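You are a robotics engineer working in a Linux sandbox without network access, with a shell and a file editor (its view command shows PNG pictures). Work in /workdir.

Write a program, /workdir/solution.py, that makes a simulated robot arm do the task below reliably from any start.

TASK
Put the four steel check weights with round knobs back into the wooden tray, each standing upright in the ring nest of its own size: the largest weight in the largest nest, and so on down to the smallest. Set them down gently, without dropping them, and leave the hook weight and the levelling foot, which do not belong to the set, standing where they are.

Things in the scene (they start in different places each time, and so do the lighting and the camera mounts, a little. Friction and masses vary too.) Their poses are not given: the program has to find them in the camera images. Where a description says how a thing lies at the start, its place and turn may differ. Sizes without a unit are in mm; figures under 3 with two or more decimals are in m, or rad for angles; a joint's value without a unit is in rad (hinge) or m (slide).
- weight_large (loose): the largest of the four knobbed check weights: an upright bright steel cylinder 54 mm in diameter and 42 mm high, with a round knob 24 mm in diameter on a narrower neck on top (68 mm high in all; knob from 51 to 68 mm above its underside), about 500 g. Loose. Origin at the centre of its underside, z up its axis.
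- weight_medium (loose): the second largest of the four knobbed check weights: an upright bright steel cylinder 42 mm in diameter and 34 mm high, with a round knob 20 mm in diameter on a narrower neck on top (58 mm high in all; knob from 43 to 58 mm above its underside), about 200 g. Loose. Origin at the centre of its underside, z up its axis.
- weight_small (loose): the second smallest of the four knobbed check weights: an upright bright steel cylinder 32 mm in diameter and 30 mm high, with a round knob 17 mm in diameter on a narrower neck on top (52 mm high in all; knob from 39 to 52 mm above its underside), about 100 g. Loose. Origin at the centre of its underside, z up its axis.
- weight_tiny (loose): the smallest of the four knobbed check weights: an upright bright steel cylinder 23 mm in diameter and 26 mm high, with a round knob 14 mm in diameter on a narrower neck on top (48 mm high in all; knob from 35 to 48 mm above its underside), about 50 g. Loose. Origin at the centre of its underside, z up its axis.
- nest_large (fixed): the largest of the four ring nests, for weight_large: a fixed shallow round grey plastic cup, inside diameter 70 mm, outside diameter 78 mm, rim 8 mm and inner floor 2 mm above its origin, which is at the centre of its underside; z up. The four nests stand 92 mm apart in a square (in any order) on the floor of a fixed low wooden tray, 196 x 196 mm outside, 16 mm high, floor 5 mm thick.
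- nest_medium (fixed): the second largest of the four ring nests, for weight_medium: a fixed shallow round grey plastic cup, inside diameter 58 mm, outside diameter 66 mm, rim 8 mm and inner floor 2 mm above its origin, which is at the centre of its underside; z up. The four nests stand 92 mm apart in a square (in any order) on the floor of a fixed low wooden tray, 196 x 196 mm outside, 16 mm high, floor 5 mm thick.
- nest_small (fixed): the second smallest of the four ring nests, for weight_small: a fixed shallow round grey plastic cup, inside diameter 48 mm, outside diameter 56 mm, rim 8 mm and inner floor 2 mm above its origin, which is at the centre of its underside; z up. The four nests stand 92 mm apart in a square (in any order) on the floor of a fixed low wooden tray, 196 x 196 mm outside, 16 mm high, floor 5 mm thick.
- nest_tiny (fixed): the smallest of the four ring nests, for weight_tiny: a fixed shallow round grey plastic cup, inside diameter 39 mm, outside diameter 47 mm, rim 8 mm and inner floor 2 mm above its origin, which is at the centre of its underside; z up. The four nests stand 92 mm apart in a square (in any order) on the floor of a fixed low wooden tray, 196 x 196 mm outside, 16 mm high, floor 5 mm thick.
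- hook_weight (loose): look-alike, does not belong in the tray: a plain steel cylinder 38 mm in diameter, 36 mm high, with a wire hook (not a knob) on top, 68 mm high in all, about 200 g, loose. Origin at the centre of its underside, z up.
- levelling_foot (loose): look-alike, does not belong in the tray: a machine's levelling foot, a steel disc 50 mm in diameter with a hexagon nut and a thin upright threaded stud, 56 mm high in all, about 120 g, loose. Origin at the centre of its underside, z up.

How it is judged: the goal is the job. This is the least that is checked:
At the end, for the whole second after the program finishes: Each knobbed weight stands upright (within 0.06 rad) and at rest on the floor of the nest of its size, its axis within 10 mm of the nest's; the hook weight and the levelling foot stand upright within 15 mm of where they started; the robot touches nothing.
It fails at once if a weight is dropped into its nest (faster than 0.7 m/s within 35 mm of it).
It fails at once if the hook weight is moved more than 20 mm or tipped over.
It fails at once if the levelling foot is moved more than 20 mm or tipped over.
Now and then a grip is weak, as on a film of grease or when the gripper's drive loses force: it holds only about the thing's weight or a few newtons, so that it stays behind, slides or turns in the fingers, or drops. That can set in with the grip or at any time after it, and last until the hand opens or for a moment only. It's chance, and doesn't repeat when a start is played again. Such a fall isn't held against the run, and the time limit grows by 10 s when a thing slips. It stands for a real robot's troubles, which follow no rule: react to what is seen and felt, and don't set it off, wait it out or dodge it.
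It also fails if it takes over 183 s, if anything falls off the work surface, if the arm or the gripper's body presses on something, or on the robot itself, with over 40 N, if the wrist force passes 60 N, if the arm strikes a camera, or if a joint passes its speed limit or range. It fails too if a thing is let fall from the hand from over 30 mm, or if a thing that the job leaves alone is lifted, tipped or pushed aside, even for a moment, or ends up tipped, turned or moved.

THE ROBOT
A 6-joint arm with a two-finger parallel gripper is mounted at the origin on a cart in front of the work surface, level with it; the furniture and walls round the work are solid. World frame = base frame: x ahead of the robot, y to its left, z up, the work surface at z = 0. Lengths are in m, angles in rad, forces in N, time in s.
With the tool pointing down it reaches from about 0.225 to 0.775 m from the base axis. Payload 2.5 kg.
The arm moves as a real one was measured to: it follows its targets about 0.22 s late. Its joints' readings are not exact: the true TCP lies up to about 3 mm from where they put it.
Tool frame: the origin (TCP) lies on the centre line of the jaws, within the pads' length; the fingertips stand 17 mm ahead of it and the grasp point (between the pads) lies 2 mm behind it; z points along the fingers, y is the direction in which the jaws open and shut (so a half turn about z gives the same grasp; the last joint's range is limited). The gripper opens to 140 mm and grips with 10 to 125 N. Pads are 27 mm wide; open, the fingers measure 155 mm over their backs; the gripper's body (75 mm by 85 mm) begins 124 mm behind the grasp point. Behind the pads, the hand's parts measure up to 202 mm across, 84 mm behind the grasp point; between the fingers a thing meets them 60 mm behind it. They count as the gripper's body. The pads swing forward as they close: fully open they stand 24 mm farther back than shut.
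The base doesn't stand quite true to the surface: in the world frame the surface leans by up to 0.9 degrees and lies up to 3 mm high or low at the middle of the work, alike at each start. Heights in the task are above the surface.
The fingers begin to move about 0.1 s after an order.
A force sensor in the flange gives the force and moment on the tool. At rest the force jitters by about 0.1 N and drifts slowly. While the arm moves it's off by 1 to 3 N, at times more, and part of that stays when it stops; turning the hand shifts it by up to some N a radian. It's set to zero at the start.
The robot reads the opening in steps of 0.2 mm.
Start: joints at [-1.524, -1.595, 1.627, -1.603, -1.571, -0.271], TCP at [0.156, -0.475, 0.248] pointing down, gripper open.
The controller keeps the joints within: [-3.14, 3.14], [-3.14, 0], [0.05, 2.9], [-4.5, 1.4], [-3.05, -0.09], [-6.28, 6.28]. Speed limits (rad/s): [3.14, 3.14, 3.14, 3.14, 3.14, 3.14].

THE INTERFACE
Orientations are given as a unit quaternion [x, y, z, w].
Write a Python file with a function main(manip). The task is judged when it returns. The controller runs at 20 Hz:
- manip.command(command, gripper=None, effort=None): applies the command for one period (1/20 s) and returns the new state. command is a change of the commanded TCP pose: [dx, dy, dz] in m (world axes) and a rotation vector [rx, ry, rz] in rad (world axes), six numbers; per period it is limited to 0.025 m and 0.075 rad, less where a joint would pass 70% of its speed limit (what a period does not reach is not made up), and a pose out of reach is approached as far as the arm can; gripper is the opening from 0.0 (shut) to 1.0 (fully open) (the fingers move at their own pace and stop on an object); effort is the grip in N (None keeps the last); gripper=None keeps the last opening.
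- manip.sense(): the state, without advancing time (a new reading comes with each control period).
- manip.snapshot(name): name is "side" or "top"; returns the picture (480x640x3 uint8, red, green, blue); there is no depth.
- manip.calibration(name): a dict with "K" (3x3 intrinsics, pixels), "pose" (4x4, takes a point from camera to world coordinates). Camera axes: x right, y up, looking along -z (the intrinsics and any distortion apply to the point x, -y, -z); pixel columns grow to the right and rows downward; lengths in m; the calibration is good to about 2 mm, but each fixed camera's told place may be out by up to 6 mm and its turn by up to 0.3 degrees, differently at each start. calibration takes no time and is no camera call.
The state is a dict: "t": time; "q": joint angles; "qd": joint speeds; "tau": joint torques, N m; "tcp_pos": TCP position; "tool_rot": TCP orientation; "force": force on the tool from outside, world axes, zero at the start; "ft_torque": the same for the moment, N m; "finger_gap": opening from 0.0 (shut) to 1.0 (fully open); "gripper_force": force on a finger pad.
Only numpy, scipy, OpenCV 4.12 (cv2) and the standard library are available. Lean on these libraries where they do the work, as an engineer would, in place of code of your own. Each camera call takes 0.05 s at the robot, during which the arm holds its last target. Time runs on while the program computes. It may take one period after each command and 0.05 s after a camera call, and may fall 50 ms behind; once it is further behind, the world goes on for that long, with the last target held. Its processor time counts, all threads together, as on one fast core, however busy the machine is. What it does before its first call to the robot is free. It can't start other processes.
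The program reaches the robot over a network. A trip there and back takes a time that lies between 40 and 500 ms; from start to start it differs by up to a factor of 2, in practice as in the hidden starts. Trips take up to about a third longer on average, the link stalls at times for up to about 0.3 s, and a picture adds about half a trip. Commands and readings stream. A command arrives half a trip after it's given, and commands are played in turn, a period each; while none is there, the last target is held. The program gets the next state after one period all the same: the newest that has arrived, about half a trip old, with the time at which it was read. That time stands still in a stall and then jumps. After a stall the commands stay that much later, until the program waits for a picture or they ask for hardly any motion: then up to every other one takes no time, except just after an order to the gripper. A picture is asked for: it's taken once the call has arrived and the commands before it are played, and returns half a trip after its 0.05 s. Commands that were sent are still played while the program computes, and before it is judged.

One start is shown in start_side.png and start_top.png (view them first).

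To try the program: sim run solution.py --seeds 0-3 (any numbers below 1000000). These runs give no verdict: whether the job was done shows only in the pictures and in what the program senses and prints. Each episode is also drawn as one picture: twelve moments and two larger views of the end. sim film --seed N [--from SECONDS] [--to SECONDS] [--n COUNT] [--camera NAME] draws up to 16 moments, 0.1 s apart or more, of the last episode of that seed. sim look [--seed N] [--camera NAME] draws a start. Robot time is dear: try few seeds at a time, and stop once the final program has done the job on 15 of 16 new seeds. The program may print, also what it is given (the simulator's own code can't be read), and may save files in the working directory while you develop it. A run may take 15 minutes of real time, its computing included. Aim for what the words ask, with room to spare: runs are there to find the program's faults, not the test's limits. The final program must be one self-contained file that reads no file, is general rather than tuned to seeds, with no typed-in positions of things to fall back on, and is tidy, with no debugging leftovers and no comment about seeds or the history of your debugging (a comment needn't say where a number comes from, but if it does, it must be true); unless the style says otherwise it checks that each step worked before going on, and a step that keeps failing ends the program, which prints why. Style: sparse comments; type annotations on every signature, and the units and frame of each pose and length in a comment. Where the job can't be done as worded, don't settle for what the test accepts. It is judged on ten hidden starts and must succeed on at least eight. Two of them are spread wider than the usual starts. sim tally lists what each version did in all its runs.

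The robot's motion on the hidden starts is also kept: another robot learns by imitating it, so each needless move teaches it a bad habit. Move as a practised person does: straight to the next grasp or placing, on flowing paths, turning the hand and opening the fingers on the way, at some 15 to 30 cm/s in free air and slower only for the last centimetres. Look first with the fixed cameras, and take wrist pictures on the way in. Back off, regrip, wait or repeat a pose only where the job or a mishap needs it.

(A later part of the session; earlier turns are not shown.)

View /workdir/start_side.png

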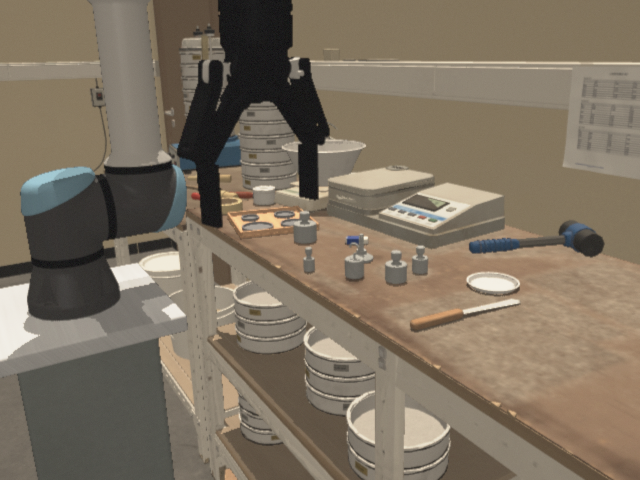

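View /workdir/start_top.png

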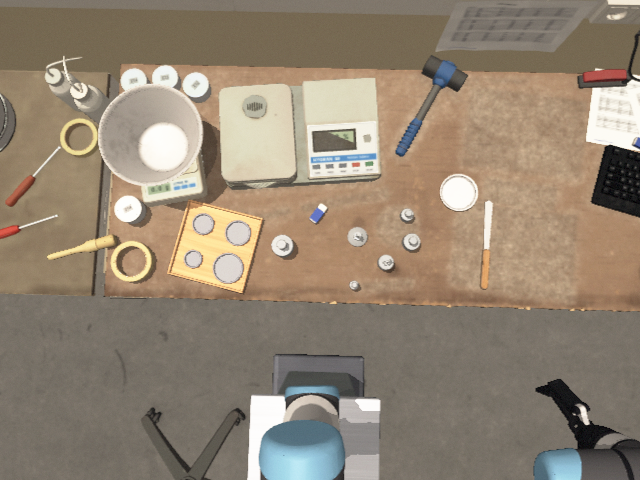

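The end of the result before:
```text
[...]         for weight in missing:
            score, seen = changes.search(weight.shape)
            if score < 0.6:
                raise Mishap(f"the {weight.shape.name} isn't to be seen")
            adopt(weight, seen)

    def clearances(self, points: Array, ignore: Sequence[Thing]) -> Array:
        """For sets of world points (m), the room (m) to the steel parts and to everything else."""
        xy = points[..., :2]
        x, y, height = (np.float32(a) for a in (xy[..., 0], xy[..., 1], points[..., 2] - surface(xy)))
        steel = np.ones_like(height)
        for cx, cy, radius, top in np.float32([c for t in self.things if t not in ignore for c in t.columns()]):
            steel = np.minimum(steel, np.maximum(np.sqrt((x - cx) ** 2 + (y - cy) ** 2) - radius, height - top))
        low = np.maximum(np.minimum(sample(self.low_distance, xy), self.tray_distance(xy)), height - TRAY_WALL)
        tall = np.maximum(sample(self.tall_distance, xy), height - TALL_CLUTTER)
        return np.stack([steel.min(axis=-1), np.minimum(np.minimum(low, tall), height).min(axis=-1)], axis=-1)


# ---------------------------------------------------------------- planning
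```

```bash
cd /workdir && cat -n solution.py | sed -n 1,520p
```

```bash
cd /workdir && cat -n solution.py | sed -n 520,1000p
```

```text
     1	"""Put the four knobbed check weights back into their nests.
     2	
     3	Lengths are in m, angles in rad, forces in N. "xy" is a place in the world frame and a "height" is
     4	measured from the work surface. A hand pose is [x, y, z, yaw, tilt]: the TCP in the world frame, and
     5	the downward tool leant by tilt about its jaw axis, then turned by yaw about world z.
     6	"""
     7	from __future__ import annotations
     8	
     9	import itertools
    10	from dataclasses import dataclass
    11	from typing import Any, Callable, Sequence
    12	
    13	import cv2
    14	import numpy as np
    15	from scipy import ndimage, optimize, special
    16	from scipy.spatial.transform import Rotation
    17	
    18	Array = np.ndarray
    19	
    20	
    21	class Failure(Exception):
    22	    """The job can't be finished."""
    23	
    24	
    25	class Mishap(Exception):
    26	    """A step went wrong; the scene needs a new look."""
    27	
    28	
    29	@dataclass(frozen=True)
    30	class Shape:
    31	    """A round body with a narrower top. Lengths in m, measured from its axis and underside."""
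    32	    name: str
    33	    radius: float
    34	    shoulder: float
    35	    top_radius: float
    36	    top_from: float
    37	    height: float
    38	
    39	
    40	WEIGHTS = (Shape("large weight", 0.027, 0.042, 0.012, 0.051, 0.068),
    41	           Shape("medium weight", 0.021, 0.034, 0.010, 0.043, 0.058),
    42	           Shape("small weight", 0.016, 0.030, 0.0085, 0.039, 0.052),
    43	           Shape("tiny weight", 0.0115, 0.026, 0.007, 0.035, 0.048))
    44	LOOKALIKES = (Shape("hook weight", 0.019, 0.036, 0.002, 0.036, 0.068),
    45	              Shape("levelling foot", 0.025, 0.006, 0.004, 0.020, 0.056))
    46	NEST_RADII = (0.039, 0.033, 0.028, 0.0235)  # m, outside, in the order of WEIGHTS
    47	NEST_PITCH, NEST_PLAY, TRAY_SIDE = 0.092, 0.008, 0.196  # m
    48	NEST_FLOOR, NEST_RIM, TRAY_WALL = 0.007, 0.013, 0.016  # m, heights
    49	RIM_ROUNDING = 0.0007  # m, by which a disc's radius looks smaller than it is
    50	TALL_CLUTTER = 0.13  # m, the height assumed for large things round the work
    51	
    52	MAP_ORIGIN, MAP_SIZE, CELL = np.array([0.20, -0.65]), (600, 1300), 0.001  # m, world xy; cells; m
    53	RAYS = np.array([(np.cos(a), np.sin(a)) for a in np.linspace(0, 2 * np.pi, 48, endpoint=False)])
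    54	
    55	PERIOD = 0.05  # s
    56	STROKE, PAD_WIDTH, PAD_THICKNESS = 0.140, 0.027, 0.009  # m
    57	CAP = np.array([-0.002, -0.0005, 0.363])  # m, from the TCP to the wrist's blue cap: outward, leftward, up
    58	ARM_TWIST = 0.0045  # rad about world z, from the cameras' world to that of the joint readings
    59	GRIP = 10.0  # N, light, so that a weight pressed on the floor gives way in the fingers
    60	OVERLAP = 0.015  # m of a body between the pads, and so the most it can slide without a change of opening
    61	OPEN_PLAY, RELEASE_PLAY = 0.011, 0.007  # m, between each pad and the weight
    62	CRUISE, LANDING, FEELING = 0.28, 0.03, 0.006  # m/s
    63	ACCELERATION, TURN_RATE = 0.7, 1.0  # m/s^2, rad/s
    64	MAX_TRIES = 6
    65	
    66	
    67	def surface(xy: Array) -> Array:
    68	    """World z (m) of the work surface at xy; its lean was measured by touch."""
    69	    return 0.0015 + 0.0088 * (xy[..., 0] - 0.45) + 0.005 * (xy[..., 1] + 0.06)
    70	
    71	
    72	def above(xy: Array, height: float) -> Array:
    73	    """The world point (m) at a height (m) over xy."""
    74	    return np.append(xy, surface(xy) + height)
    75	
    76	
    77	def direction(angle: Array | float) -> Array:
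    78	    return np.stack([np.cos(angle), np.sin(angle)], axis=-1)
    79	
    80	
    81	def distance(a: Array, b: Array) -> Array:
    82	    return np.linalg.norm(a - b, axis=-1)
    83	
    84	
    85	@dataclass(eq=False)
    86	class Thing:
    87	    shape: Shape
    88	    xy: Array  # m, the middle of its body
    89	    support: float = 0.0  # m, the height of what it rests on
    90	    heading: float | None = None  # rad from world x to the knob end, if it lies on its side
    91	    nest: Array | None = None  # m, xy of the nest it belongs in
    92	    felt_floor: bool = False  # it was set down, and met the floor of its nest at the right height
    93	    tries: int = 0
    94	
    95	    def seated(self) -> bool:
    96	        leeway = NEST_PLAY * (1.5 if self.felt_floor else 0.7)
    97	        return self.heading is None and bool(distance(self.xy, self.nest) < leeway)
    98	
    99	    def columns(self) -> list[list[float]]:
   100	        """Upright cylinders that enclose it: world x, y, radius and top height, in m."""
   101	        s = self.shape
   102	        if self.heading is None:
   103	            return [[*self.xy, s.radius, self.support + s.height]]
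   104	        knob = self.xy + direction(self.heading) * ((s.top_from + s.height - s.shoulder) / 2)
   105	        return [[*self.xy, np.hypot(s.radius, s.shoulder / 2), self.support + 2 * s.radius],
   106	                [*knob, 1.3 * s.top_radius, self.support + s.radius + s.top_radius]]
   107	
   108	
   109	# ---------------------------------------------------------------- seeing
   110	
   111	class Camera:
   112	    """The top camera, with a running estimate of the error in its told pose."""
   113	
   114	    def __init__(self, calibration: dict[str, Any]) -> None:
   115	        self.K = np.asarray(calibration["K"], float)
   116	        pose = np.asarray(calibration["pose"], float)
   117	        self.rot = Rotation.from_euler("z", ARM_TWIST).as_matrix() @ pose[:3, :3]  # camera to world
   118	        self.pos = pose[:3, 3]  # m, world
   119	        self.covariance = np.diag([0.0035] * 3 + [0.002, 0.002, 0.003]) ** 2  # shift (m) and turn (rad), world axes
   120	
   121	    def project(self, points: Array) -> Array:
   122	        """World points (m) to pixels."""
   123	        p = ((points - self.pos) @ self.rot * [1, -1, -1]) @ self.K.T
   124	        return p[..., :2] / p[..., 2:]
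   125	
   126	    def locate(self, pixel: Array, z: float) -> Array:
   127	        """The world point (m) at world z (m) that a pixel shows."""
   128	        ray = self.rot @ (np.linalg.solve(self.K, [*pixel, 1]) * [1, -1, -1])
   129	        return self.pos + ray * (z - self.pos[2]) / ray[2]
   130	
   131	    def cast(self, xy: Array, height: Array | float) -> tuple[Array, Array]:
   132	        """The xy on the surface behind points at a height (m) over xy, and their enlargement."""
   133	        drop = self.pos[2] - surface(xy)
   134	        scale = np.asarray(drop / (drop - height))
   135	        return self.pos[:2] + (xy - self.pos[:2]) * scale[..., None], scale
   136	
   137	    def sensitivity(self, point: Array) -> Array:
   138	        """How the xy found for a world point (m) moves with the camera's shift and turn."""
   139	        ray = point - self.pos
   140	        motion = np.hstack([np.eye(3), np.cross(np.eye(3), ray).T])
   141	        return motion[:2] - np.outer(ray[:2] / ray[2], motion[2])
   142	
   143	    def correct(self, seen: Array, true: Array) -> Array:
   144	        """Kalman update from a world point (m) as seen and as known; returns the shift and turn."""
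   145	        h = self.sensitivity(seen)
   146	        gain = self.covariance @ h.T @ np.linalg.inv(h @ self.covariance @ h.T + 0.0008 ** 2 * np.eye(2))
   147	        change = gain @ (true - seen)[:2]
   148	        self.covariance = self.covariance - gain @ h @ self.covariance
   149	        self.pos = self.pos + change[:3]
   150	        self.rot = Rotation.from_rotvec(change[3:]).as_matrix() @ self.rot
   151	        return change
   152	
   153	
   154	def warmth(rgb: Array) -> Array:
   155	    """Log of red over blue: high on wood, low on steel and grey plastic, alike in light and shade."""
   156	    return np.log((rgb[..., 0] + 4.0) / (rgb[..., 2] + 4.0))
   157	
   158	
   159	def disc(diameter: int) -> Array:
   160	    return cv2.getStructuringElement(cv2.MORPH_ELLIPSE, (diameter, diameter))
   161	
   162	
   163	def find_cap(camera: Camera, picture: Array, expected: Array) -> Array | None:
   164	    """Where the wrist's blue cap is seen (world, m), near the world point (m) expected."""
   165	    tint = np.float32(warmth(picture))
   166	    own = np.median(cv2.getRectSubPix(tint, (15, 15), tuple(camera.project(expected))))
   167	    blue = cv2.morphologyEx(np.uint8(tint < own + 0.13), cv2.MORPH_OPEN, disc(21))
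   168	    _, _, stats, centres = cv2.connectedComponentsWithStats(blue)
   169	    metres_per_pixel = (camera.pos[2] - expected[2]) / camera.K[0, 0]
   170	    for area, centre in zip(stats[1:, cv2.CC_STAT_AREA], centres[1:]):
   171	        seen = camera.locate(centre, expected[2])
   172	        if distance(seen, expected) < 0.02 and 0.036 < np.sqrt(area / np.pi) * metres_per_pixel < 0.041:
   173	            return seen
   174	    return None
   175	
   176	
   177	@dataclass
   178	class Circle:
   179	    """A round outline as it appears on the surface; world xy and radius in m."""
   180	    centre: Array
   181	    radius: float
   182	    flaw: float  # 0 for a whole circle with wood all round it
   183	
   184	
   185	def sample(layer: Array, xy: Array) -> Array:
   186	    """A map layer's values at the cells nearest to xy."""
   187	    cells = np.rint((xy - MAP_ORIGIN) / CELL).astype(int)
   188	    return layer[cells[..., 0].clip(0, MAP_SIZE[0] - 1), cells[..., 1].clip(0, MAP_SIZE[1] - 1)]
   189	
   190	
   191	def paint(layer: Array, xy: Array, radius: float, value: int) -> None:
   192	    """Fill a circle (m) in a map layer."""
   193	    row, column = np.rint((xy - MAP_ORIGIN) / CELL).astype(int)
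   194	    cv2.circle(layer, (int(column), int(row)), int(radius / CELL), value, -1)
   195	
   196	
   197	class Overhead:
   198	    """A top picture laid out as a map of the surface: rows along world x, columns along world y."""
   199	
   200	    def __init__(self, camera: Camera, picture: Array) -> None:
   201	        self.camera = camera
   202	        corners = np.array([[0, 0], [0, 1], [1, 1], [1, 0]]) * MAP_SIZE
   203	        pixels = camera.project(np.array([above(MAP_ORIGIN + c * CELL, 0) for c in corners]))
   204	        warp = cv2.getPerspectiveTransform(np.float32(pixels), np.float32(corners[:, ::-1]))
   205	        self.rgb = cv2.warpPerspective(np.float32(picture), warp, MAP_SIZE[::-1], borderMode=cv2.BORDER_REPLICATE)
   206	        self.warmth = cv2.GaussianBlur(warmth(self.rgb), (0, 0), 1.0)
   207	        self.wood = float(np.percentile(self.warmth[::4, ::4], 80))
   208	        self.grey = np.uint8(self.warmth < self.wood - 0.25)
   209	
   210	    def fit_circle(self, layer: Array, centre: Array, radius: float) -> tuple[Array, float]:
   211	        """Refine a circle (m) to where a map layer falls most steeply on the way out of it."""
   212	        steps = radius + np.arange(-0.004, 0.0041, 0.00025)
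   213	        cells = np.float32((centre + RAYS[:, None] * steps[:, None] - MAP_ORIGIN) / CELL)
   214	        fall = -np.gradient(cv2.remap(layer, cells[..., 1], cells[..., 0], cv2.INTER_LINEAR), axis=1)
   215	        peak = (fall - 0.6 * fall.max(axis=1, keepdims=True)).clip(0) + 1e-12
   216	        points = centre + RAYS * (peak @ steps / peak.sum(axis=1))[:, None]
   217	        best = optimize.least_squares(lambda p: distance(points, p[:2]) - p[2], [*centre, radius],
   218	                                      loss="cauchy", f_scale=0.0005, x_scale=0.001, max_nfev=20)
   219	        return best.x[:2], best.x[2]
   220	
   221	    def circles(self, layer: Array, noise: float, radii: Sequence[float]) -> list[Circle]:
   222	        """Greyish discs of about these radii (m) that stand out in a map layer by more than its noise per cell."""
   223	        slope = np.dstack(np.gradient(cv2.GaussianBlur(layer, (0, 0), 1.0)))
   224	        slope /= np.sqrt(np.sum(slope ** 2, axis=2, keepdims=True) + noise ** 2)
   225	        offsets = np.mgrid[-22:23, -22:23] * 2 * CELL
   226	        spread = np.hypot(*offsets) + 1e-9
   227	        votes = []
   228	        for radius in radii:
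   229	            ring = np.exp(-((spread - radius) / 0.0013) ** 2)
   230	            inward = np.float32(-offsets / spread * ring / ring.sum())
   231	            votes.append(sum(cv2.filter2D(slope[::2, ::2, axis], -1, inward[axis]) for axis in (0, 1)))
   232	        best = np.max(votes, axis=0) * (cv2.blur(self.warmth, (15, 15))[::2, ::2] < self.wood - 0.15)
   233	        peaks = (best > 0.4) & (best == cv2.dilate(best, np.ones((9, 9))))
   234	        found: list[Circle] = []
   235	        for row, column in np.argwhere(peaks)[np.argsort(-best[peaks])][:50]:
   236	            centre = MAP_ORIGIN + 2 * CELL * np.array([row, column])
   237	            if all(distance(centre, c.centre) > c.radius for c in found if c.flaw < 0.4):
   238	                centre, radius = self.fit_circle(layer, centre, radii[int(np.argmax([v[row, column] for v in votes]))])
   239	                broken = np.mean(np.sum(sample(slope, centre + RAYS * radius) * RAYS, axis=1) > -0.7)
   240	                inside, around = (sample(self.warmth, centre + RAYS * r) for r in (0.7 * radius, radius + 0.009))
   241	                off_wood = np.mean(around < min(self.wood - 0.25, np.median(inside) + 0.15))
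   242	                found.append(Circle(centre, radius, float(broken + off_wood)))
   243	        return found
   244	
   245	    def explain(self, circle: Circle, radius: float, height: float, tolerance: float) -> tuple[Array, float]:
   246	        """Read a circle as a level disc at a height (all in m): its xy, and a misfit near 0 if its size suits."""
   247	        xy = self.camera.locate(self.camera.project(above(circle.centre, 0)), surface(circle.centre) + height)[:2]
   248	        excess = circle.radius / self.camera.cast(xy, height)[1] + RIM_ROUNDING - radius
   249	        return xy, float((excess / tolerance) ** 2 + 12 * circle.flaw)
   250	
   251	    def edges(self, colour: float) -> Array:
   252	        """Per cell, a complex number of up to unit size that points to brighter and, weighted by colour, greyer."""
   253	        blue = -np.log(1.08 - self.rgb[..., 2] / 255)  # spreads the highlights out again
   254	        along_x, along_y = np.gradient(cv2.GaussianBlur(blue, (0, 0), 0.8) - colour * self.warmth)
   255	        field = along_x + 1j * along_y
   256	        return field / np.sqrt(np.abs(field) ** 2 + 0.035 ** 2)
   257	
   258	
   259	def find_nests(view: Overhead) -> tuple[Array, float]:
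   260	    """The nests' xy, largest first, and the tray's turn about world z (rad)."""
   261	    circles = view.circles(-view.warmth, 0.006, NEST_RADII)
   262	    options = []
   263	    for radius in NEST_RADII:
   264	        fits = [view.explain(c, radius, NEST_RIM - 0.003, 0.0008) for c in circles]
   265	        options.append([f for f in fits if f[1] < 16])
   266	    squares = []
< truncated lines 267-282 >
...KES
   283	    blue = view.rgb[..., 2].copy()
   284	    circles = view.circles(blue, 2.0, [s.radius * (1 + s.shoulder / view.camera.pos[2]) for s in shapes])
   285	    circles = [c for c in circles if off_tray(c.centre)]
   286	    if len(circles) < len(shapes):
   287	        raise Failure("too few round steel parts are to be seen")
   288	    faces = np.array([sample(blue, c.centre + np.vstack([RAYS * share for share in (0.2, 0.45, 0.7)]) * c.radius) for c in circles])
   289	    featureless = 5 * (1 - faces.std(axis=1) / faces.mean(axis=1) / 0.07).clip(0)
   290	    places, misfits = [], []
   291	    for shape in shapes:
   292	        tolerance = 0.3 * min(abs(shape.radius - s.radius) for s in shapes if s is not shape)
   293	        xy, misfit = zip(*(view.explain(c, shape.radius, shape.shoulder, tolerance) for c in circles))
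   294	        places.append(xy)
   295	        misfits.append(misfit + featureless * (shape in WEIGHTS))
   296	    things = []
   297	    for row, k in zip(*optimize.linear_sum_assignment(misfits)):
   298	        if misfits[row][k] > 13:
   299	            raise Failure(f"the {shapes[row].name} isn't to be seen")
   300	        things.append(Thing(shapes[row], places[row][k]))
   301	    return things
   302	
   303	
   304	def contours(camera: Camera, thing: Thing) -> list[Array]:
   305	    """The outlines of a weight's body and knob on the map, anticlockwise, as x + iy (world, m)."""
   306	    s = thing.shape
   307	    ring = RAYS[::2]
   308	    if thing.heading is None:
   309	        parts = [camera.cast(thing.xy + ring * r, thing.support + z)[0]
   310	                 for r, z in ((s.radius, s.shoulder), (s.top_radius, s.height - 0.004))]
   311	    else:
   312	        axis, across = direction(thing.heading), direction(thing.heading + np.pi / 2)
   313	        parts = [np.vstack([camera.cast(thing.xy + axis * (z - s.shoulder / 2) + across * ring[:, :1] * r,
   314	                                        thing.support + s.radius + ring[:, 1] * r)[0] for z in ends])
   315	                 for r, ends in ((s.radius, (0, s.shoulder)), (s.top_radius, (s.top_from, s.height)))]
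   316	    outlines = []
   317	    for part, count in zip(parts, (40, 16)):
   318	        hull = cv2.convexHull(np.float32(part))[:, 0] @ [1, 1j]
   319	        hull = np.append(hull, hull[0])
   320	        run = np.append(0, np.cumsum(np.abs(np.diff(hull))))
   321	        outlines.append(np.interp(np.linspace(0, run[-1], count, endpoint=False), run, hull))
   322	    return outlines
   323	
   324	
   325	def as_xy(points: Array) -> Array:
   326	    return np.stack([points.real, points.imag], axis=-1)
   327	
   328	
   329	class Changes:
   330	    """What a later top picture shows that the bare scene didn't."""
   331	
   332	    def __init__(self, scene: Scene, picture: Array) -> None:
   333	        self.scene = scene
   334	        view, first = Overhead(scene.camera, picture), Overhead(scene.camera, scene.first_picture)
   335	        known = scene.first_places == 0
   336	
   337	        def new_edges(colour: float) -> Array:
   338	            edges = view.edges(colour)
   339	            return edges * (1 - known * ((edges * first.edges(colour).conj()).real / (np.abs(edges) ** 2 + 1e-6)).clip(0, 1))
   340	
   341	        self.top_edges, self.side_edges = new_edges(0.0), new_edges(6.0)
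   342	        greyer = np.where(known, first.warmth - view.warmth > 0.18, view.grey > 0)
   343	        altered = cv2.morphologyEx(cv2.blur(np.abs(view.rgb - first.rgb).mean(axis=2), (3, 3)), cv2.MORPH_CLOSE, disc(11)) > 6
   344	        shadow = (view.rgb[..., 2] < first.rgb[..., 2]) & (cv2.blur(np.abs(self.top_edges), (9, 9)) < 0.4)
   345	        on_wood = ~known | (first.grey == 0)
   346	        self.steel = np.float32(np.select([greyer, on_wood, altered & ~shadow], [1, -1, 0.6], -0.3))
   347	        self.steel[:int((scene.front - MAP_ORIGIN[0]) / CELL)] = -0.3
   348	
   349	    def claim(self, xy: Array, height: float, radius: float) -> None:
   350	        """Take a known round thing (m) out of the search."""
   351	        paint(self.steel, self.scene.camera.cast(xy, height)[0], radius, -1)
   352	
   353	    def posed(self, shape: Shape, xy: Array, heading: float | None) -> Thing:
   354	        return Thing(shape, xy, self.scene.support_at(shape, xy, heading), heading)
   355	
   356	    def cover(self, guess: Thing, outlines: list[Array], reach: int) -> Array:
   357	        """How well steel fills a weight's outlines, for every shift of up to reach cells."""
   358	        s, half = guess.shape, 75
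   359	        corner = np.rint((guess.xy - MAP_ORIGIN) / CELL) - half
   360	        if guess.heading is None:
   361	            foot = self.scene.camera.cast(guess.xy, guess.support)[0] @ [1, 1j]
   362	            outlines = [np.append(outlines[0], outlines[0] - outlines[0].mean() + foot)]
   363	        mask = np.zeros((2 * half + 1, 2 * half + 1), np.float32)
   364	        for outline in outlines:
   365	            cells = np.int32(((as_xy(outline) - MAP_ORIGIN) / CELL - corner)[:, ::-1] + 0.5)
   366	            cv2.fillConvexPoly(mask, cv2.convexHull(cells), 1)
   367	        window = cv2.getRectSubPix(self.steel, (2 * (half + reach) + 1,) * 2, tuple(corner[::-1] + half))
   368	        area = 2 * (s.radius * s.shoulder + s.top_radius * (s.height - s.shoulder)) / CELL ** 2
   369	        return cv2.matchTemplate(window, mask, cv2.TM_CCORR) / area
   370	
   371	    def match(self, shape: Shape, xy: Array, headings: Sequence[float | None], reach: int, step: int) -> tuple[float, Thing]:
   372	        """The best score and place of a weight, on a grid round xy; reach and step in cells."""
   373	        offsets = np.arange(-reach, reach + 1, step) * CELL
   374	        shifts = np.array(list(itertools.product(offsets, offsets)))[:, None]
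   375	        results = []
   376	        for heading in headings:
   377	            guess = self.posed(shape, xy, heading)
   378	            outlines = contours(self.scene.camera, guess)
   379	            rim = as_xy(np.concatenate(outlines)) + shifts
   380	            inward = np.sign(np.concatenate([1j * (np.roll(c, -1) - np.roll(c, 1)) for c in outlines]))
   381	            scores = self.cover(guess, outlines, reach)[::step, ::step].ravel()
   382	            if heading is None:
   383	                along = sample(self.top_edges, rim) * inward.conj()
   384	                scores += 1.3 * (along.real.clip(0) ** 4 / (np.abs(along) ** 2 + 1e-6)).mean(axis=1)
   385	            else:
   386	                along = sample(self.side_edges, rim) * inward.conj()
   387	                scores += (along.real ** 4 / (np.abs(along) ** 2 + 1e-6)).mean(axis=1)
   388	                flank = as_xy(0.65 * outlines[0] + 0.35 * outlines[0].mean()) + shifts  # its shading runs across the axis
   389	                scores -= 0.6 * (sample(self.top_edges, flank) ** 2 * np.exp(-2j * heading)).real.mean(axis=1)
   390	            results.append((float(scores.max()), xy + shifts[scores.argmax(), 0], heading))
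   391	        score, xy, heading = max(results, key=lambda r: r[0])
   392	        return score, self.posed(shape, xy, heading)
   393	
   394	    def best_at(self, shape: Shape, xy: Array) -> list[tuple[float, Thing]]:
   395	        """The best score and place of a weight near xy: standing, and lying."""
   396	        results = []
   397	        for headings in ([None], np.linspace(0, 2 * np.pi, 24, endpoint=False)):
   398	            rough = self.match(shape, xy, headings, 30, 3)[1]
   399	            nearby = [None] if rough.heading is None else rough.heading + np.linspace(-0.25, 0.25, 11)
   400	            results.append(self.match(shape, rough.xy, nearby, 4, 1))
   401	        return results
   402	
   403	    def search(self, shape: Shape) -> tuple[float, Thing]:
   404	        """The best score and place of a weight anywhere on the bench."""
   405	        busy = cv2.blur(self.steel.clip(0) * (1 + np.abs(self.top_edges)), (25, 25)) * (self.scene.tall_distance > 0)
   406	        results = []
   407	        while not results or (len(results) < 10 and busy.max() > 0.3):
   408	            spot = MAP_ORIGIN + np.array(np.unravel_index(busy.argmax(), MAP_SIZE)) * CELL
   409	            paint(busy, spot, 0.035, 0)
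   410	            results += self.best_at(shape, spot)
   411	        return max(results, key=lambda r: r[0])
   412	
   413	    def still_there(self, weight: Thing) -> Thing | None:
   414	        """The weight as seen, if it stands where it was left."""
   415	        score, seen = self.match(weight.shape, weight.xy, [None], 8, 1)
   416	        if weight.felt_floor:
   417	            return seen if score > 0.45 else None
   418	        return seen if score > max(0.6 if weight.support else 1.0, self.best_at(weight.shape, weight.xy)[1][0]) else None
   419	
   420	
   421	class Scene:
   422	    """Where everything is, as far as the top camera tells."""
   423	
   424	    def __init__(self, camera: Camera, picture: Array) -> None:
   425	        self.camera, self.first_picture = camera, picture
   426	        view = Overhead(camera, picture)
   427	        nests, self.tray_turn = find_nests(view)
   428	        self.tray = nests.mean(axis=0)  # m, xy
   429	        self.things = find_parts(view, lambda xy: self.tray_distance(xy) > 0)
   430	        self.weights = self.things[:len(WEIGHTS)]
   431	        for weight, nest in zip(self.weights, nests):
   432	            weight.nest = nest
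   433	
   434	        self.first_places = np.zeros(MAP_SIZE, np.uint8)
   435	        for thing in self.things:
   436	            paint(self.first_places, camera.cast(thing.xy, thing.shape.shoulder / 2)[0], thing.shape.radius + 0.012, 1)
   437	        redness = cv2.blur(np.log((view.rgb[..., 0] + 4) / (view.rgb[..., 1] + 4)), (5, 5))
   438	        rows = np.median(redness, axis=1)
   439	        front_row = int(np.argmax(rows[10:] - rows[:-10])) + 5
   440	        self.front = MAP_ORIGIN[0] + front_row * CELL  # m, world x of the bench's near edge
   441	        not_bench = (redness < np.percentile(redness[::4, ::4], 80) - 0.125) | (view.warmth > view.wood + 0.3)
   442	        clutter = np.uint8(not_bench > self.first_places)
   443	        clutter[:front_row + 10] = 0
   444	        tray_corners = self.tray + direction(self.tray_turn + np.pi / 4 * np.arange(1, 8, 2)) * (TRAY_SIDE / np.sqrt(2) + 0.006)
   445	        cv2.fillConvexPoly(clutter, np.int32((tray_corners - MAP_ORIGIN)[:, ::-1] / CELL), 0)
   446	        low, tall = (cv2.morphologyEx(clutter, cv2.MORPH_OPEN, np.ones((n, n))) for n in (7, 45))
   447	        self.low_distance, self.tall_distance = (cv2.distanceTransform(1 - m, cv2.DIST_L2, 5) * CELL for m in (low, tall))
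   448	
   449	    def tray_distance(self, xy: Array) -> Array:
   450	        """How far (m) xy lies outside the tray."""
   451	        axes = direction(self.tray_turn + np.array([0, np.pi / 2]))
   452	        local = np.abs((xy - self.tray) @ axes.T)
   453	        return np.maximum(np.maximum(local[..., 0], local[..., 1]) - TRAY_SIDE / 2, 0)
   454	
   455	    def align(self, picture: Array, cap: Array) -> bool:
   456	        """Bring camera and places into line with the arm, whose cap is at a known world point (m)."""
   457	        seen = find_cap(self.camera, picture, cap)
   458	        if seen is None:
   459	            return False
   460	        change = self.camera.correct(seen, cap)
   461	        for xy in [self.tray] + [t.xy for t in self.things] + [w.nest for w in self.weights]:
   462	            xy += self.camera.sensitivity(above(xy, 0.02)) @ change
   463	        return True
   464	
   465	    def support_at(self, shape: Shape, xy: Array, heading: float | None) -> float:
   466	        """The height (m) at which a weight rests at xy, standing or lying at a heading (rad)."""
   467	        if self.tray_distance(xy) > 0:
   468	            return 0.0
   469	        fits_in = [distance(xy, w.nest) < w.shape.radius + NEST_PLAY + 0.001 - shape.radius for w in self.weights]
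   470	        return NEST_FLOOR if heading is None and any(fits_in) else NEST_RIM - 0.002
   471	
   472	    def update(self, picture: Array, hand: Array) -> None:
   473	        """Find every weight again; hand holds world points (m) of the gripper, which may be in view."""
   474	        changes = Changes(self, picture)
   475	        for point in hand:
   476	            changes.claim(point[:2], point[2], 0.02)
   477	
   478	        def adopt(thing: Thing, seen: Thing) -> None:
   479	            thing.xy, thing.heading, thing.support = seen.xy, seen.heading, seen.support
   480	            for x, y, radius, top in thing.columns():
   481	                changes.claim(np.array([x, y]), (thing.support + top) / 2, radius + 0.005)
   482	
   483	        missing = []
   484	        for thing in self.things[len(WEIGHTS):] + self.weights:
   485	            seen = thing if thing.nest is None else changes.still_there(thing)
   486	            if seen:
   487	                adopt(thing, seen)
   488	            else:
   489	                thing.felt_floor = False
   490	                missing.append(thing)
   491	        for weight in missing:
   492	            score, seen = changes.search(weight.shape)
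   493	            if score < 0.6:
   494	                raise Mishap(f"the {weight.shape.name} isn't to be seen")
   495	            adopt(weight, seen)
   496	
   497	    def clearances(self, points: Array, ignore: Sequence[Thing]) -> Array:
   498	        """For sets of world points (m), the room (m) to the steel parts and to everything else."""
   499	        xy = points[..., :2]
   500	        x, y, height = (np.float32(a) for a in (xy[..., 0], xy[..., 1], points[..., 2] - surface(xy)))
   501	        steel = np.ones_like(height)
   502	        for cx, cy, radius, top in np.float32([c for t in self.things if t not in ignore for c in t.columns()]):
   503	            steel = np.minimum(steel, np.maximum(np.sqrt((x - cx) ** 2 + (y - cy) ** 2) - radius, height - top))
   504	        low = np.maximum(np.minimum(sample(self.low_distance, xy), self.tray_distance(xy)), height - TRAY_WALL)
   505	        tall = np.maximum(sample(self.tall_distance, xy), height - TALL_CLUTTER)
   506	        return np.stack([steel.min(axis=-1), np.minimum(np.minimum(low, tall), height).min(axis=-1)], axis=-1)
   507	
   508	
   509	# ---------------------------------------------------------------- planning
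   510	
   511	def orientation(pose: Array) -> Rotation:
   512	    """Tool to world, for one or many hand poses."""
   513	    return Rotation.from_euler("ZY", pose[..., 3:]) * Rotation.from_euler("x", np.pi)
   514	
   515	
   516	def tip_ahead(gap: float) -> float:
   517	    """How far (m) the fingertips stand ahead of the TCP at an opening (m)."""
   518	    return 0.017 - (0.1 - np.sqrt(0.1 ** 2 - (gap / 2 - 0.005) ** 2))
   519	
   520
```

```text
   520	
   521	def hand_points(gap: float) -> Array:
   522	    """Points over the fingers, knuckles and body at an opening (m); tool frame, m."""
   523	    tip, inner = tip_ahead(gap), gap / 2
   524	    pads = itertools.product((-PAD_WIDTH / 2, 0, PAD_WIDTH / 2), (inner, inner + PAD_THICKNESS), (tip, tip - 0.025, tip - 0.05))
   525	    links = [(x, y, z) for z, flare in ((-0.062, 0.025), (-0.086, 0.04), (-0.11, 0.04))
   526	             for x in (-0.019, 0.019) for y in np.linspace(0.01, inner + flare, 3)]
   527	    body = itertools.product((-0.04, 0.04), (0.015, 0.043), (-0.126, -0.155, -0.185, -0.215))
   528	    half = np.array([*pads, *links, *body])
   529	    return np.vstack([half, half * [1, -1, 1]])
   530	
   531	
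   532	@dataclass
   533	class Hold:
   534	    """A weight in the hand."""
   535	    weight: Thing
   536	    gap: float  # m
   537	    base: Array  # m, the middle of its underside in the tool frame
   538	    axis: Array  # from underside to knob, tool frame
   539	    slack: float = 0.0  # m, how much lower it may hang
   540	
   541	    def points(self) -> Array:
   542	        """The rim of its underside where it hangs lowest; tool frame, m."""
   543	        ring = RAYS[::4] * self.weight.shape.radius
   544	        return self.base - self.slack * self.axis + ring @ np.array([[0, 1, 0], np.cross([0, 1, 0], self.axis)])
   545	
   546	
   547	def placed(poses: Array, points: Array) -> Array:
   548	    """Tool-frame points (m) in the world frame, for each hand pose."""
   549	    return poses[:, None, :3] + points @ orientation(poses).as_matrix().transpose(0, 2, 1)
   550	
   551	
   552	def crowding(room: Array, wanted: Array) -> Array:
   553	    """A cost that rises steeply as clearances (m) fall short; the steel parts count most."""
   554	    return (np.maximum(wanted - room, 0) / wanted) ** 4 @ [1.0, 0.2]
   555	
   556	
   557	def best_pose(scene: Scene, poses: Array, points: Array, weight: Thing, preference: Array) -> Array:
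   558	    """Of some hand poses at a weight, the one with most room round the tool-frame points (m)."""
   559	    room = scene.clearances(placed(poses, points), [weight])
   560	    return poses[np.argmin(20 * crowding(room, np.array([0.022, 0.012])) + preference)]
   561	
   562	
   563	def upright_pose(scene: Scene, tcp: Array, points: Array, weight: Thing, yaw_now: float) -> Array:
   564	    """A downward hand pose at a world point (m), turned no more than room demands."""
   565	    yaws = np.append(yaw_now, np.radians(np.arange(-90, 91, 7.5)))
   566	    poses = np.array([[*tcp, yaw, 0] for yaw in yaws])
   567	    return best_pose(scene, poses, points, weight, 0.3 * np.abs(yaws - yaw_now) + 0.2 * np.abs(yaws))
   568	
   569	
   570	def ease(u: Array, start: float, end: float) -> Array:
   571	    w = np.clip((u - start) / (end - start), 0, 1)
   572	    return w * w * (3 - 2 * w)
   573	
   574	
   575	def arcs(start: Array, goal: Array, styles: Array, u: Array) -> Array:
   576	    """Bezier paths of hand poses that leave and arrive vertically.
   577	
   578	    A style is (lift at the start, lift at the goal, first swerve, second swerve), in m.
   579	    """
   580	    run = goal[:3] - start[:3]
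   581	    side = np.array([-run[1], run[0], 0]) / max(np.hypot(run[0], run[1]), 0.2)
   582	    shares = np.array([0, 0, 0, 1 / 3, 2 / 3, 1, 1, 1])
   583	    lifts = np.array([[0, 1, 1, 1, 0, 0, 0, 0], [0, 0, 0, 0, 1, 1, 1, 0]])
   584	    controls = start[:3] + shares[:, None] * run + (styles[:, :2] @ lifts)[..., None] * [0, 0, 1]
   585	    controls[:, 3:5] += styles[:, 2:, None] * side
   586	    k = np.arange(8)
   587	    basis = special.comb(7, k) * u[:, None] ** k * (1 - u[:, None]) ** (7 - k)
   588	    angles = start[3:] + ease(u, 0.12, 0.8)[:, None] * (goal[3:] - start[3:])
   589	    return np.concatenate([basis @ controls, np.broadcast_to(angles, (len(styles), *angles.shape))], axis=2)
   590	
   591	
   592	def choose_arc(scene: Scene, start: Array, goal: Array, gaps: tuple[float, float], hold: Hold | None) -> Array:
   593	    """The shortest roomy path between hand poses, as the opening (m) changes; a load is kept low."""
   594	    u = np.linspace(0, 1, 36)
   595	    points = np.array([hand_points(gaps[0] + (gaps[1] - gaps[0]) * w) for w in ease(u, 0.3, 0.5)])
   596	    if hold:
   597	        points = np.concatenate([points, np.broadcast_to(hold.points(), (len(u), *hold.points().shape))], axis=1)
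   598	
   599	    def cheapest(styles: list[tuple[float, ...]]) -> tuple[float, ...]:
   600	        paths = arcs(start, goal, np.array(styles), u)
   601	        xyz = paths[..., :3]
   602	        swept = xyz[:, :, None] + (placed(paths[0], points) - xyz[0, :, None])
   603	        room = scene.clearances(swept, [hold.weight] if hold else [])
   604	        from_ends = [room[:, [k]].clip(0.004) + 0.2 * distance(xyz[..., :2], xyz[:, [k], :2])[..., None] for k in (0, -1)]
   605	        density = 1 + 100 * crowding(room, np.minimum(np.minimum(*from_ends), [0.026, 0.014]))
   606	        if hold:
   607	            over_edge = min(scene.front + 0.04, start[0], goal[0]) - xyz[..., 0]
   608	            density += 100 * over_edge.clip(0) + 7 * (xyz[..., 2] - goal[2]).clip(0)
   609	        costs = np.sum(distance(xyz[:, 1:], xyz[:, :-1]) * (density[:, 1:] + density[:, :-1]) / 2, axis=1)
   610	        return styles[int(np.argmin(costs + 0.15 * np.abs(np.array(styles)[:, 2:]).sum(axis=1)))]
   611	
   612	    lifts = (0.045, 0.06, 0.08, 0.10, 0.125, 0.15)
   613	    swerves = np.linspace(-0.12, 0.12, 7) if hold else (0.0,)
   614	    style = cheapest([(h, h, a, b) for h in (0.045, 0.10) for a in swerves for b in swerves])
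   615	    style = cheapest([(a, b, *s) for a in (0.0, *lifts) for b in (0.0, *lifts) for s in {style[2:], (0.0, 0.0)}
   616	                      if (a or start[2] > 0.09) and (b or goal[2] > 0.09)])
   617	    return arcs(start, goal, np.array([style]), np.linspace(0, 1, 400))[0]
   618	
   619	
   620	def timed(path: Array, landing: float) -> tuple[Array, Array]:
   621	    """One hand pose per period along a path, slow for its last stretch (m), and each one's share of it."""
   622	    steps = np.diff(path, axis=0)
   623	    lengths = np.maximum(np.linalg.norm(steps[:, :3], axis=1), 1e-7)
   624	    bend = np.linalg.norm(np.gradient(steps[:, :3] / lengths[:, None], axis=0), axis=1) / lengths
   625	    limit = np.minimum(CRUISE, np.sqrt(ACCELERATION / (bend + 1e-6)).clip(0.03))
   626	    limit = np.minimum(limit, TURN_RATE * lengths / (np.linalg.norm(steps[:, 3:], axis=1) + 1e-9))
   627	    run = np.append(0, np.cumsum(lengths))
   628	    limit = np.where(run[-1] - run[1:] < landing, np.minimum(limit, LANDING), limit)
   629	    squared = np.concatenate([[0], limit[:-1] ** 2, [0]])
   630	    gain = 2 * ACCELERATION * run
   631	    squared = np.minimum.accumulate(squared - gain) + gain
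   632	    speed = np.sqrt((np.minimum.accumulate((squared + gain)[::-1])[::-1] - gain).clip(0))
   633	    times = np.append(0, np.cumsum(2 * lengths / (speed[1:] + speed[:-1])))
   634	    ticks = np.linspace(0, times[-1], int(times[-1] / PERIOD) + 2)
   635	    table = np.column_stack([path, np.linspace(0, 1, len(path))])
   636	    table = np.column_stack([np.interp(ticks, times, column) for column in table.T])
   637	    table = np.vstack([ndimage.uniform_filter1d(table, 3, axis=0, mode="nearest"), table[-1]])
   638	    return table[:, :5], table[:, 5]
   639	
   640	
   641	def descent(start: Array, goal: Array) -> Array:
   642	    """A path down between two hand poses that takes up their sideways offset early."""
   643	    path = np.linspace(start, goal, 100)
   644	    path[:, :2] = start[:2] + ease(np.linspace(0, 1, 100), 0, 0.4)[:, None] * (goal - start)[:2]
   645	    return path
   646	
   647	
   648	# ---------------------------------------------------------------- acting
   649	
   650	class Arm:
   651	    def __init__(self, manip: Any) -> None:
   652	        self.manip = manip
   653	        self.state = self.previous = manip.sense()
   654	        self.turn = Rotation.from_quat(self.state["tool_rot"])  # commanded, tool to world
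   655	        tool_x = self.turn.apply([1, 0, 0])
   656	        self.pose = np.array([*self.state["tcp_pos"], np.arctan2(tool_x[1], tool_x[0]), 0])  # commanded
   657	        self.opening = self.gap  # m, commanded
   658	        self.forces = [np.array(self.state["force"])] * 12
   659	
   660	    @property
   661	    def gap(self) -> float:
   662	        """The measured opening, m."""
   663	        return self.state["finger_gap"] * STROKE
   664	
   665	    @property
   666	    def tcp(self) -> Array:
   667	        """The measured TCP; world frame, m."""
   668	        return np.array(self.state["tcp_pos"])
   669	
   670	    def step(self, pose: Array | None = None, opening: float | None = None) -> None:
   671	        """Command a hand pose and an opening (m) for one period."""
   672	        pose = self.pose if pose is None else pose
   673	        turn = orientation(pose)
   674	        change = np.append(pose[:3] - self.pose[:3], (turn * self.turn.inv()).as_rotvec())
   675	        self.previous = self.state
   676	        if opening is None or opening == self.opening:
   677	            self.state = self.manip.command(change)
   678	        else:
   679	            self.opening = opening
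   680	            self.state = self.manip.command(change, opening / STROKE, GRIP)
   681	        self.pose, self.turn = pose, turn
   682	        self.forces = self.forces[1:] + [np.array(self.state["force"])]
   683	
   684	    def wait(self, done: Callable[[], bool], seconds: float) -> bool:
   685	        for _ in range(round(seconds / PERIOD)):
   686	            if done():
   687	                return True
   688	            self.step()
   689	        return done()
   690	
   691	    def near(self, tolerance: float) -> bool:
   692	        """Whether the TCP is within a tolerance (m) of its target."""
   693	        return bool(distance(self.tcp, self.pose[:3]) < tolerance)
   694	
   695	    def gripping(self, width: float) -> bool:
   696	        """Whether the fingers have come to rest on a thing of some width (m)."""
   697	        before, now = self.previous, self.state
   698	        at_rest = now["t"] > before["t"] + 0.02 and abs(now["finger_gap"] - before["finger_gap"]) * STROKE < 0.0003
   699	        return bool(at_rest and (now["gripper_force"] > 0.6 * GRIP or self.gap < width + 0.001))
   700	
   701	    def bumped(self) -> bool:
   702	        push = self.forces[-1] - np.median(self.forces[:-3], axis=0)
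   703	        return bool(push[2] > 8 or np.hypot(push[0], push[1]) > 12)
   704	
   705	    def follow(self, path: Array, landing: float = 0.0, opening: float | None = None,
   706	               alarm: Callable[[], bool] = lambda: False, lowest: Callable[[], float] = lambda: 0.0) -> bool:
   707	        """Run along a path of hand poses, setting the opening (m) on the way; False if it had to stop.
   708	
   709	        The second half of the path keeps above the world z (m) that lowest gives.
   710	        """
   711	        poses, shares = timed(path, landing)
   712	        for k, (pose, share) in enumerate(zip(poses, shares)):
   713	            if share > 0.5:
   714	                pose[2] = max(pose[2], lowest())
   715	            self.step(pose, opening if share > 0.3 else None)
   716	            if alarm():
   717	                speed = pose - poses[max(k - 1, 0)]
   718	                for part in (0.7, 0.4, 0.15) if share < 0.7 else ():
   719	                    self.step(self.pose + part * speed)
   720	                return False
   721	            if share > 0.2 and self.bumped():
   722	                self.give_way(poses[:k + 1])
   723	                return False
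   724	        return True
   725	
   726	    def give_way(self, poses: Array) -> None:
   727	        """Draw the target back along the hand poses sent, to where the arm met resistance."""
   728	        reached = int(np.argmin(distance(poses[:, :3], self.tcp)))
   729	        goal = np.append(self.tcp, poses[reached, 3:])
   730	        goal[2] = max(goal[2], self.pose[2])
   731	        for pose in np.linspace(self.pose, goal, int(distance(self.pose[:3], goal[:3]) / 0.02) + 2)[1:]:
   732	            self.step(pose)
   733	
   734	    def picture(self) -> Array:
   735	        picture = self.manip.snapshot("top")
   736	        self.state = self.manip.sense()
   737	        return picture
   738	
   739	
   740	class Job:
   741	    def __init__(self, manip: Any) -> None:
   742	        self.arm = Arm(manip)
   743	        self.scene = Scene(Camera(manip.calibration("top")), self.arm.picture())
   744	        self.aligned_on_bench = self.aligned_on_tray = False
   745	
   746	    def run(self) -> None:
   747	        while todo := [w for w in self.scene.weights if not w.seated()]:
   748	            try:
   749	                for weight in self.order(todo):
   750	                    self.count_try(weight)
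   751	                    if weight.heading is not None:
   752	                        self.stand_up(weight)
   753	                        break
   754	                    self.take_to_nest(self.pick(weight))
   755	            except Mishap as mishap:
   756	                print(f"{mishap}: looking again")
   757	            self.look_again()
   758	
   759	    def order(self, weights: list[Thing]) -> tuple[Thing, ...]:
   760	        """The order with the least empty travel and the fewest weights in the way."""
   761	        def cost(order: tuple[Thing, ...]) -> float:
   762	            total, hand = 0.0, self.arm.pose[:2]
   763	            for k, weight in enumerate(order):
   764	                way = np.linspace(weight.xy, weight.nest, 30)
   765	                others = [w.nest for w in order[:k]] + [w.xy for w in order[k + 1:]]
   766	                total += distance(hand, weight.xy) + 0.08 * sum(distance(way, xy).min() < 0.06 for xy in others)
   767	                total += 10 * sum(distance(weight.nest, w.xy) < 0.08 for w in order[k + 1:])
   768	                hand = weight.nest
   769	            return total
   770	
   771	        return min(itertools.permutations(weights), key=cost)
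   772	
   773	    def count_try(self, weight: Thing) -> None:
   774	        weight.tries += 1
   775	        weight.felt_floor = False
   776	        if weight.tries > MAX_TRIES:
   777	            raise Failure(f"the {weight.shape.name} isn't in its nest after {MAX_TRIES} tries")
   778	
   779	    def align(self) -> bool:
   780	        """Check the top camera against the arm, which must be nearly at rest and pointing down."""
   781	        picture = self.arm.picture()
   782	        aligned = self.scene.align(picture, self.arm.tcp + Rotation.from_euler("z", self.arm.state["q"][0]).apply(CAP))
   783	        if not aligned:
   784	            print("the wrist's cap wasn't found in the picture: the calibration stays as it is")
   785	        return aligned
   786	
   787	    def travel(self, goal: Array, opening: float) -> None:
   788	        """Move the empty hand to a hand pose, setting the opening (m) on the way."""
   789	        path = choose_arc(self.scene, self.arm.pose, goal, (self.arm.opening, opening), None)
   790	        if not self.arm.follow(path, opening=opening):
   791	            raise Mishap("the hand bumped into something")
   792	
   793	    def grip(self, weight: Thing) -> float:
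   794	        """Close on a weight's body; returns the opening (m)."""
   795	        arm = self.arm
   796	        if not arm.wait(lambda: arm.near(0.012) or arm.bumped(), 3) or arm.bumped():
   797	            arm.give_way(arm.pose[None])
   798	            raise Mishap(f"the fingers didn't get round the {weight.shape.name}")
   799	        width = 2 * weight.shape.radius
   800	        for _ in range(3):
   801	            arm.step(opening=0.0)
   802	            arm.wait(lambda: arm.gap < width - 0.004 or arm.gripping(width), 2.5)
   803	            on_body = -0.004 < arm.gap - width < (0.002 if weight.heading is None else 0.008)
   804	            if on_body and arm.state["gripper_force"] > 0.6 * GRIP:
   805	                return arm.gap
   806	            self.release(width)
   807	            if not on_body:
   808	                raise Mishap(f"the fingers missed the {weight.shape.name}")
   809	            print(f"the grip on the {weight.shape.name} is weak: gripping again")
   810	        raise Failure("the gripper has lost its force")
   811	
   812	    def release(self, width: float) -> None:
   813	        """Let go of a thing of some width (m)."""
   814	        self.arm.step(opening=width + 2 * RELEASE_PLAY)
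   815	        if not self.arm.wait(lambda: self.arm.gap > width + 0.002, 3):
   816	            raise Failure("the gripper doesn't open")
   817	
   818	    def pick(self, weight: Thing) -> Hold:
   819	        """Grip a standing weight; the first approach includes a picture to align camera and arm."""
   820	        arm, shape = self.arm, weight.shape
   821	        width = 2 * shape.radius
   822	        opening = width + 2 * OPEN_PLAY
   823	        tcp_height = max(0.013, shape.shoulder - OVERLAP) + tip_ahead(width)  # m over its underside
   824	
   825	        def grasp_pose(yaw_now: float) -> Array:
   826	            return upright_pose(self.scene, above(weight.xy, weight.support + tcp_height), hand_points(opening), weight, yaw_now)
   827	
   828	        if self.aligned_on_bench:
   829	            self.travel(grasp_pose(arm.pose[3]), opening)
   830	        else:
   831	            self.travel(grasp_pose(0.0) + [0, 0, 0.075, 0, 0], opening)
   832	            arm.wait(lambda: arm.near(0.02), 2)
   833	            self.aligned_on_bench = self.align() or self.align()
   834	            goal = np.append(above(weight.xy, weight.support + tcp_height), arm.pose[3:])
   835	            if not arm.follow(descent(arm.pose, goal)):
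   836	                raise Mishap("the hand bumped into something")
   837	        return Hold(weight, self.grip(weight), np.array([0, 0, tcp_height]), np.array([0, 0, -1.0]))
   838	
   839	    def carry(self, hold: Hold, goal: Array) -> None:
   840	        """Take a weight to a hand pose and lower it until it's felt to stand; hold follows any slide."""
   841	        arm, shape = self.arm, hold.weight.shape
   842	        goal_turn = orientation(goal)
   843	        base = goal[:3] + goal_turn.apply(hold.base)
   844	        hardest = 0.0
   845	
   846	        def off_body() -> bool:
   847	            return arm.gap < min(hold.gap, 2 * shape.radius) - 0.003
   848	
   849	        def watch_grip() -> bool:
   850	            nonlocal hardest
   851	            hardest = max(hardest, arm.state["gripper_force"])
   852	            wavering = arm.gap < hold.gap - 0.0005 or arm.state["gripper_force"] < hardest - 1.5
   853	            if wavering and not hold.slack:
   854	                print(f"the grip on the {shape.name} wavered")
   855	                hold.slack = OVERLAP
   856	            return off_body()
   857	
   858	        for _ in range(MAX_TRIES):
   859	            goal = np.append(base - goal_turn.apply(hold.base) - [0, 0, 0.0005], goal[3:])
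   860	            path = choose_arc(self.scene, arm.pose, goal + [0, 0, hold.slack, 0, 0], (hold.gap, hold.gap), hold)
   861	            if arm.follow(path, 0.006, alarm=watch_grip, lowest=lambda: goal[2] + hold.slack):
   862	                if self.feel_down(goal, off_body):
   863	                    return
   864	            elif not off_body() and distance(arm.tcp[:2], goal[:2]) < 0.005:
   865	                return
   866	            self.reassess(hold)
   867	        raise Failure(f"the {shape.name} keeps snagging on its way")
   868	
   869	    def feel_down(self, goal: Array, alarm: Callable[[], bool]) -> bool:
   870	        """Sink to a hand pose, and a little beyond if need be, until the load is borne; False on alarm."""
   871	        arm = self.arm
   872	        unloaded = np.median(arm.forces[-8:], axis=0)[2]
   873	
   874	        def stop() -> bool:
   875	            return bool(arm.forces[-1][2] > unloaded + 2.5 or alarm())
   876	
   877	        while arm.pose[2] > goal[2] + 1e-4 and not stop():
   878	            arm.step(arm.pose - [0, 0, FEELING * PERIOD, 0, 0])
   879	        for _ in range(4):
   880	            arm.wait(lambda: stop() or arm.tcp[2] < arm.pose[2] + 0.0002, 1.5)
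   881	            if stop():
   882	                break
   883	            arm.step(arm.pose - [0, 0, 0.001, 0, 0])
   884	        if arm.forces[-1][2] > unloaded + 2.5 and arm.tcp[2] > goal[2] + 0.004:
   885	            arm.give_way(arm.pose[None])
   886	        return not alarm()
   887	
   888	    def reassess(self, hold: Hold) -> None:
   889	        """Work out from the opening how a weight hangs after it slid or snagged."""
   890	        arm, shape = self.arm, hold.weight.shape
   891	        for _ in range(6):
   892	            arm.step()
   893	        if arm.gap < 2 * shape.top_radius - 0.005:
   894	            raise Mishap(f"the {shape.name} slipped out")
   895	        print(f"the {shape.name} slid in the fingers")
   896	        tip = tip_ahead(arm.gap)
   897	        if arm.gap > 2 * shape.radius - 0.004:
   898	            hold.slack = OVERLAP
   899	        else:
   900	            hold.base, hold.axis = np.array([0, 0, tip + shape.shoulder + 0.003]), np.array([0, 0, -1.0])
   901	            hold.slack = shape.height - shape.shoulder
   902	        hold.gap = arm.gap
   903	
   904	    def take_to_nest(self, hold: Hold) -> None:
   905	        arm, weight = self.arm, hold.weight
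   906	        width = 2 * weight.shape.radius
   907	        points = hand_points(width + 2 * RELEASE_PLAY)
   908	        goal = upright_pose(self.scene, above(weight.nest, NEST_FLOOR + hold.base[2]), points, weight, arm.pose[3])
   909	        self.carry(hold, goal)
   910	        weight.felt_floor = bool(not hold.slack and abs(arm.tcp[2] - goal[2]) < 0.003)
   911	        weight.xy, weight.support, weight.heading = weight.nest.copy(), NEST_FLOOR, None
   912	        if weight.felt_floor and not self.aligned_on_tray:
   913	            arm.step(opening=width + 2 * RELEASE_PLAY)
   914	            self.aligned_on_tray = self.align()
   915	        self.release(width)
   916	
   917	    def stand_up(self, weight: Thing) -> None:
   918	        """Grip a fallen weight from its knob end, swing the hand a quarter turn and stand it on the bench."""
   919	        arm, scene, shape = self.arm, self.scene, weight.shape
   920	        width, lean = 2 * shape.radius, np.radians(30)
   921	        opening = width + 2 * OPEN_PLAY
   922	        half_turns = round((weight.heading - arm.pose[3]) / np.pi)
   923	        sign = -1 if half_turns % 2 else 1
   924	        depth = min(0.012, (shape.radius - (0.013 if weight.support else 0.010)) / np.cos(lean))  # m, tips past its axis
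   925	        along = max(shape.shoulder / 2, 0.017 + depth / 2)  # m from its underside
   926	        axis = np.append(direction(weight.heading), 0)
   927	        base = above(weight.xy, weight.support + shape.radius) - axis * shape.shoulder / 2
   928	        pose = np.array([0, 0, 0, weight.heading - half_turns * np.pi, sign * lean])
   929	        turn = orientation(pose)
   930	        pose[:3] = base + axis * along + turn.apply([0, 0, depth - tip_ahead(width)])
   931	        if scene.clearances(placed(pose[None], hand_points(opening)), scene.weights)[0, 0] < 0.001:
   932	            raise Failure(f"the fallen {shape.name} can't be gripped without touching a part that must stay")
   933	        self.travel(pose, opening)
   934	        hold = Hold(weight, self.grip(weight), turn.inv().apply(base + 0.002 * axis - pose[:3]), turn.inv().apply(axis), 0.008)
   935	
   936	        spots = weight.xy + list(itertools.product(np.arange(-0.2, 0.21, 0.02), np.arange(-0.6, 0.61, 0.02)))
   937	        spots = spots[(spots[:, 0] > scene.front + 0.06) & (np.linalg.norm(spots, axis=1) < 0.56)]
   938	        spots = spots[scene.tray_distance(spots) > 0.05]
   939	        poses = np.array([[*above(xy, 0), np.arctan2(xy[1], xy[0]) + side, sign * (lean - np.pi / 2)]
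   940	                          for xy in spots for side in (-np.pi / 2, np.pi / 2)])
   941	        poses[:, :3] -= orientation(poses).apply(hold.base)
   942	        points = np.vstack([hand_points(opening), hold.points() + 0.016 * hold.axis])
   943	        goal = best_pose(scene, poses, points, weight, distance(poses[:, :2], weight.xy) + 0.1 * np.abs(poses[:, 3] - pose[3]))
   944	        self.carry(hold, goal)
   945	        self.release(width)
   946	        weight.xy, weight.support, weight.heading = placed(goal[None], hold.base[None])[0, 0, :2], 0.0, None
   947	
   948	    def look_again(self) -> None:
   949	        """Draw back to the near edge of the bench, out of the top camera's way, and find the weights."""
   950	        arm = self.arm
   951	        for shift in (0.0, -0.15):
   952	            goal = np.array([self.scene.front - 0.05, arm.pose[1] + shift, 0.15, arm.pose[3], 0])
   953	            path = arcs(arm.pose, goal, np.array([[max(0.16 - arm.pose[2], 0.01), 0, 0, 0]]), np.linspace(0, 1, 400))[0]
   954	            if not arm.follow(path):
   955	                raise Failure("the hand bumped into something while drawing back")
   956	            arm.wait(lambda: arm.near(0.02), 2)
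   957	            try:
   958	                self.scene.update(arm.picture(), placed(arm.pose[None], hand_points(arm.gap))[0])
   959	                return
   960	            except Mishap as mishap:
   961	                reason = str(mishap)
   962	        raise Failure(reason)
   963	
   964	
   965	def main(manip: Any) -> None:
   966	    try:
   967	        Job(manip).run()
   968	        print("all four weights stand in their nests")
   969	    except Failure as failure:
   970	        print(f"stopped: {failure}")
```

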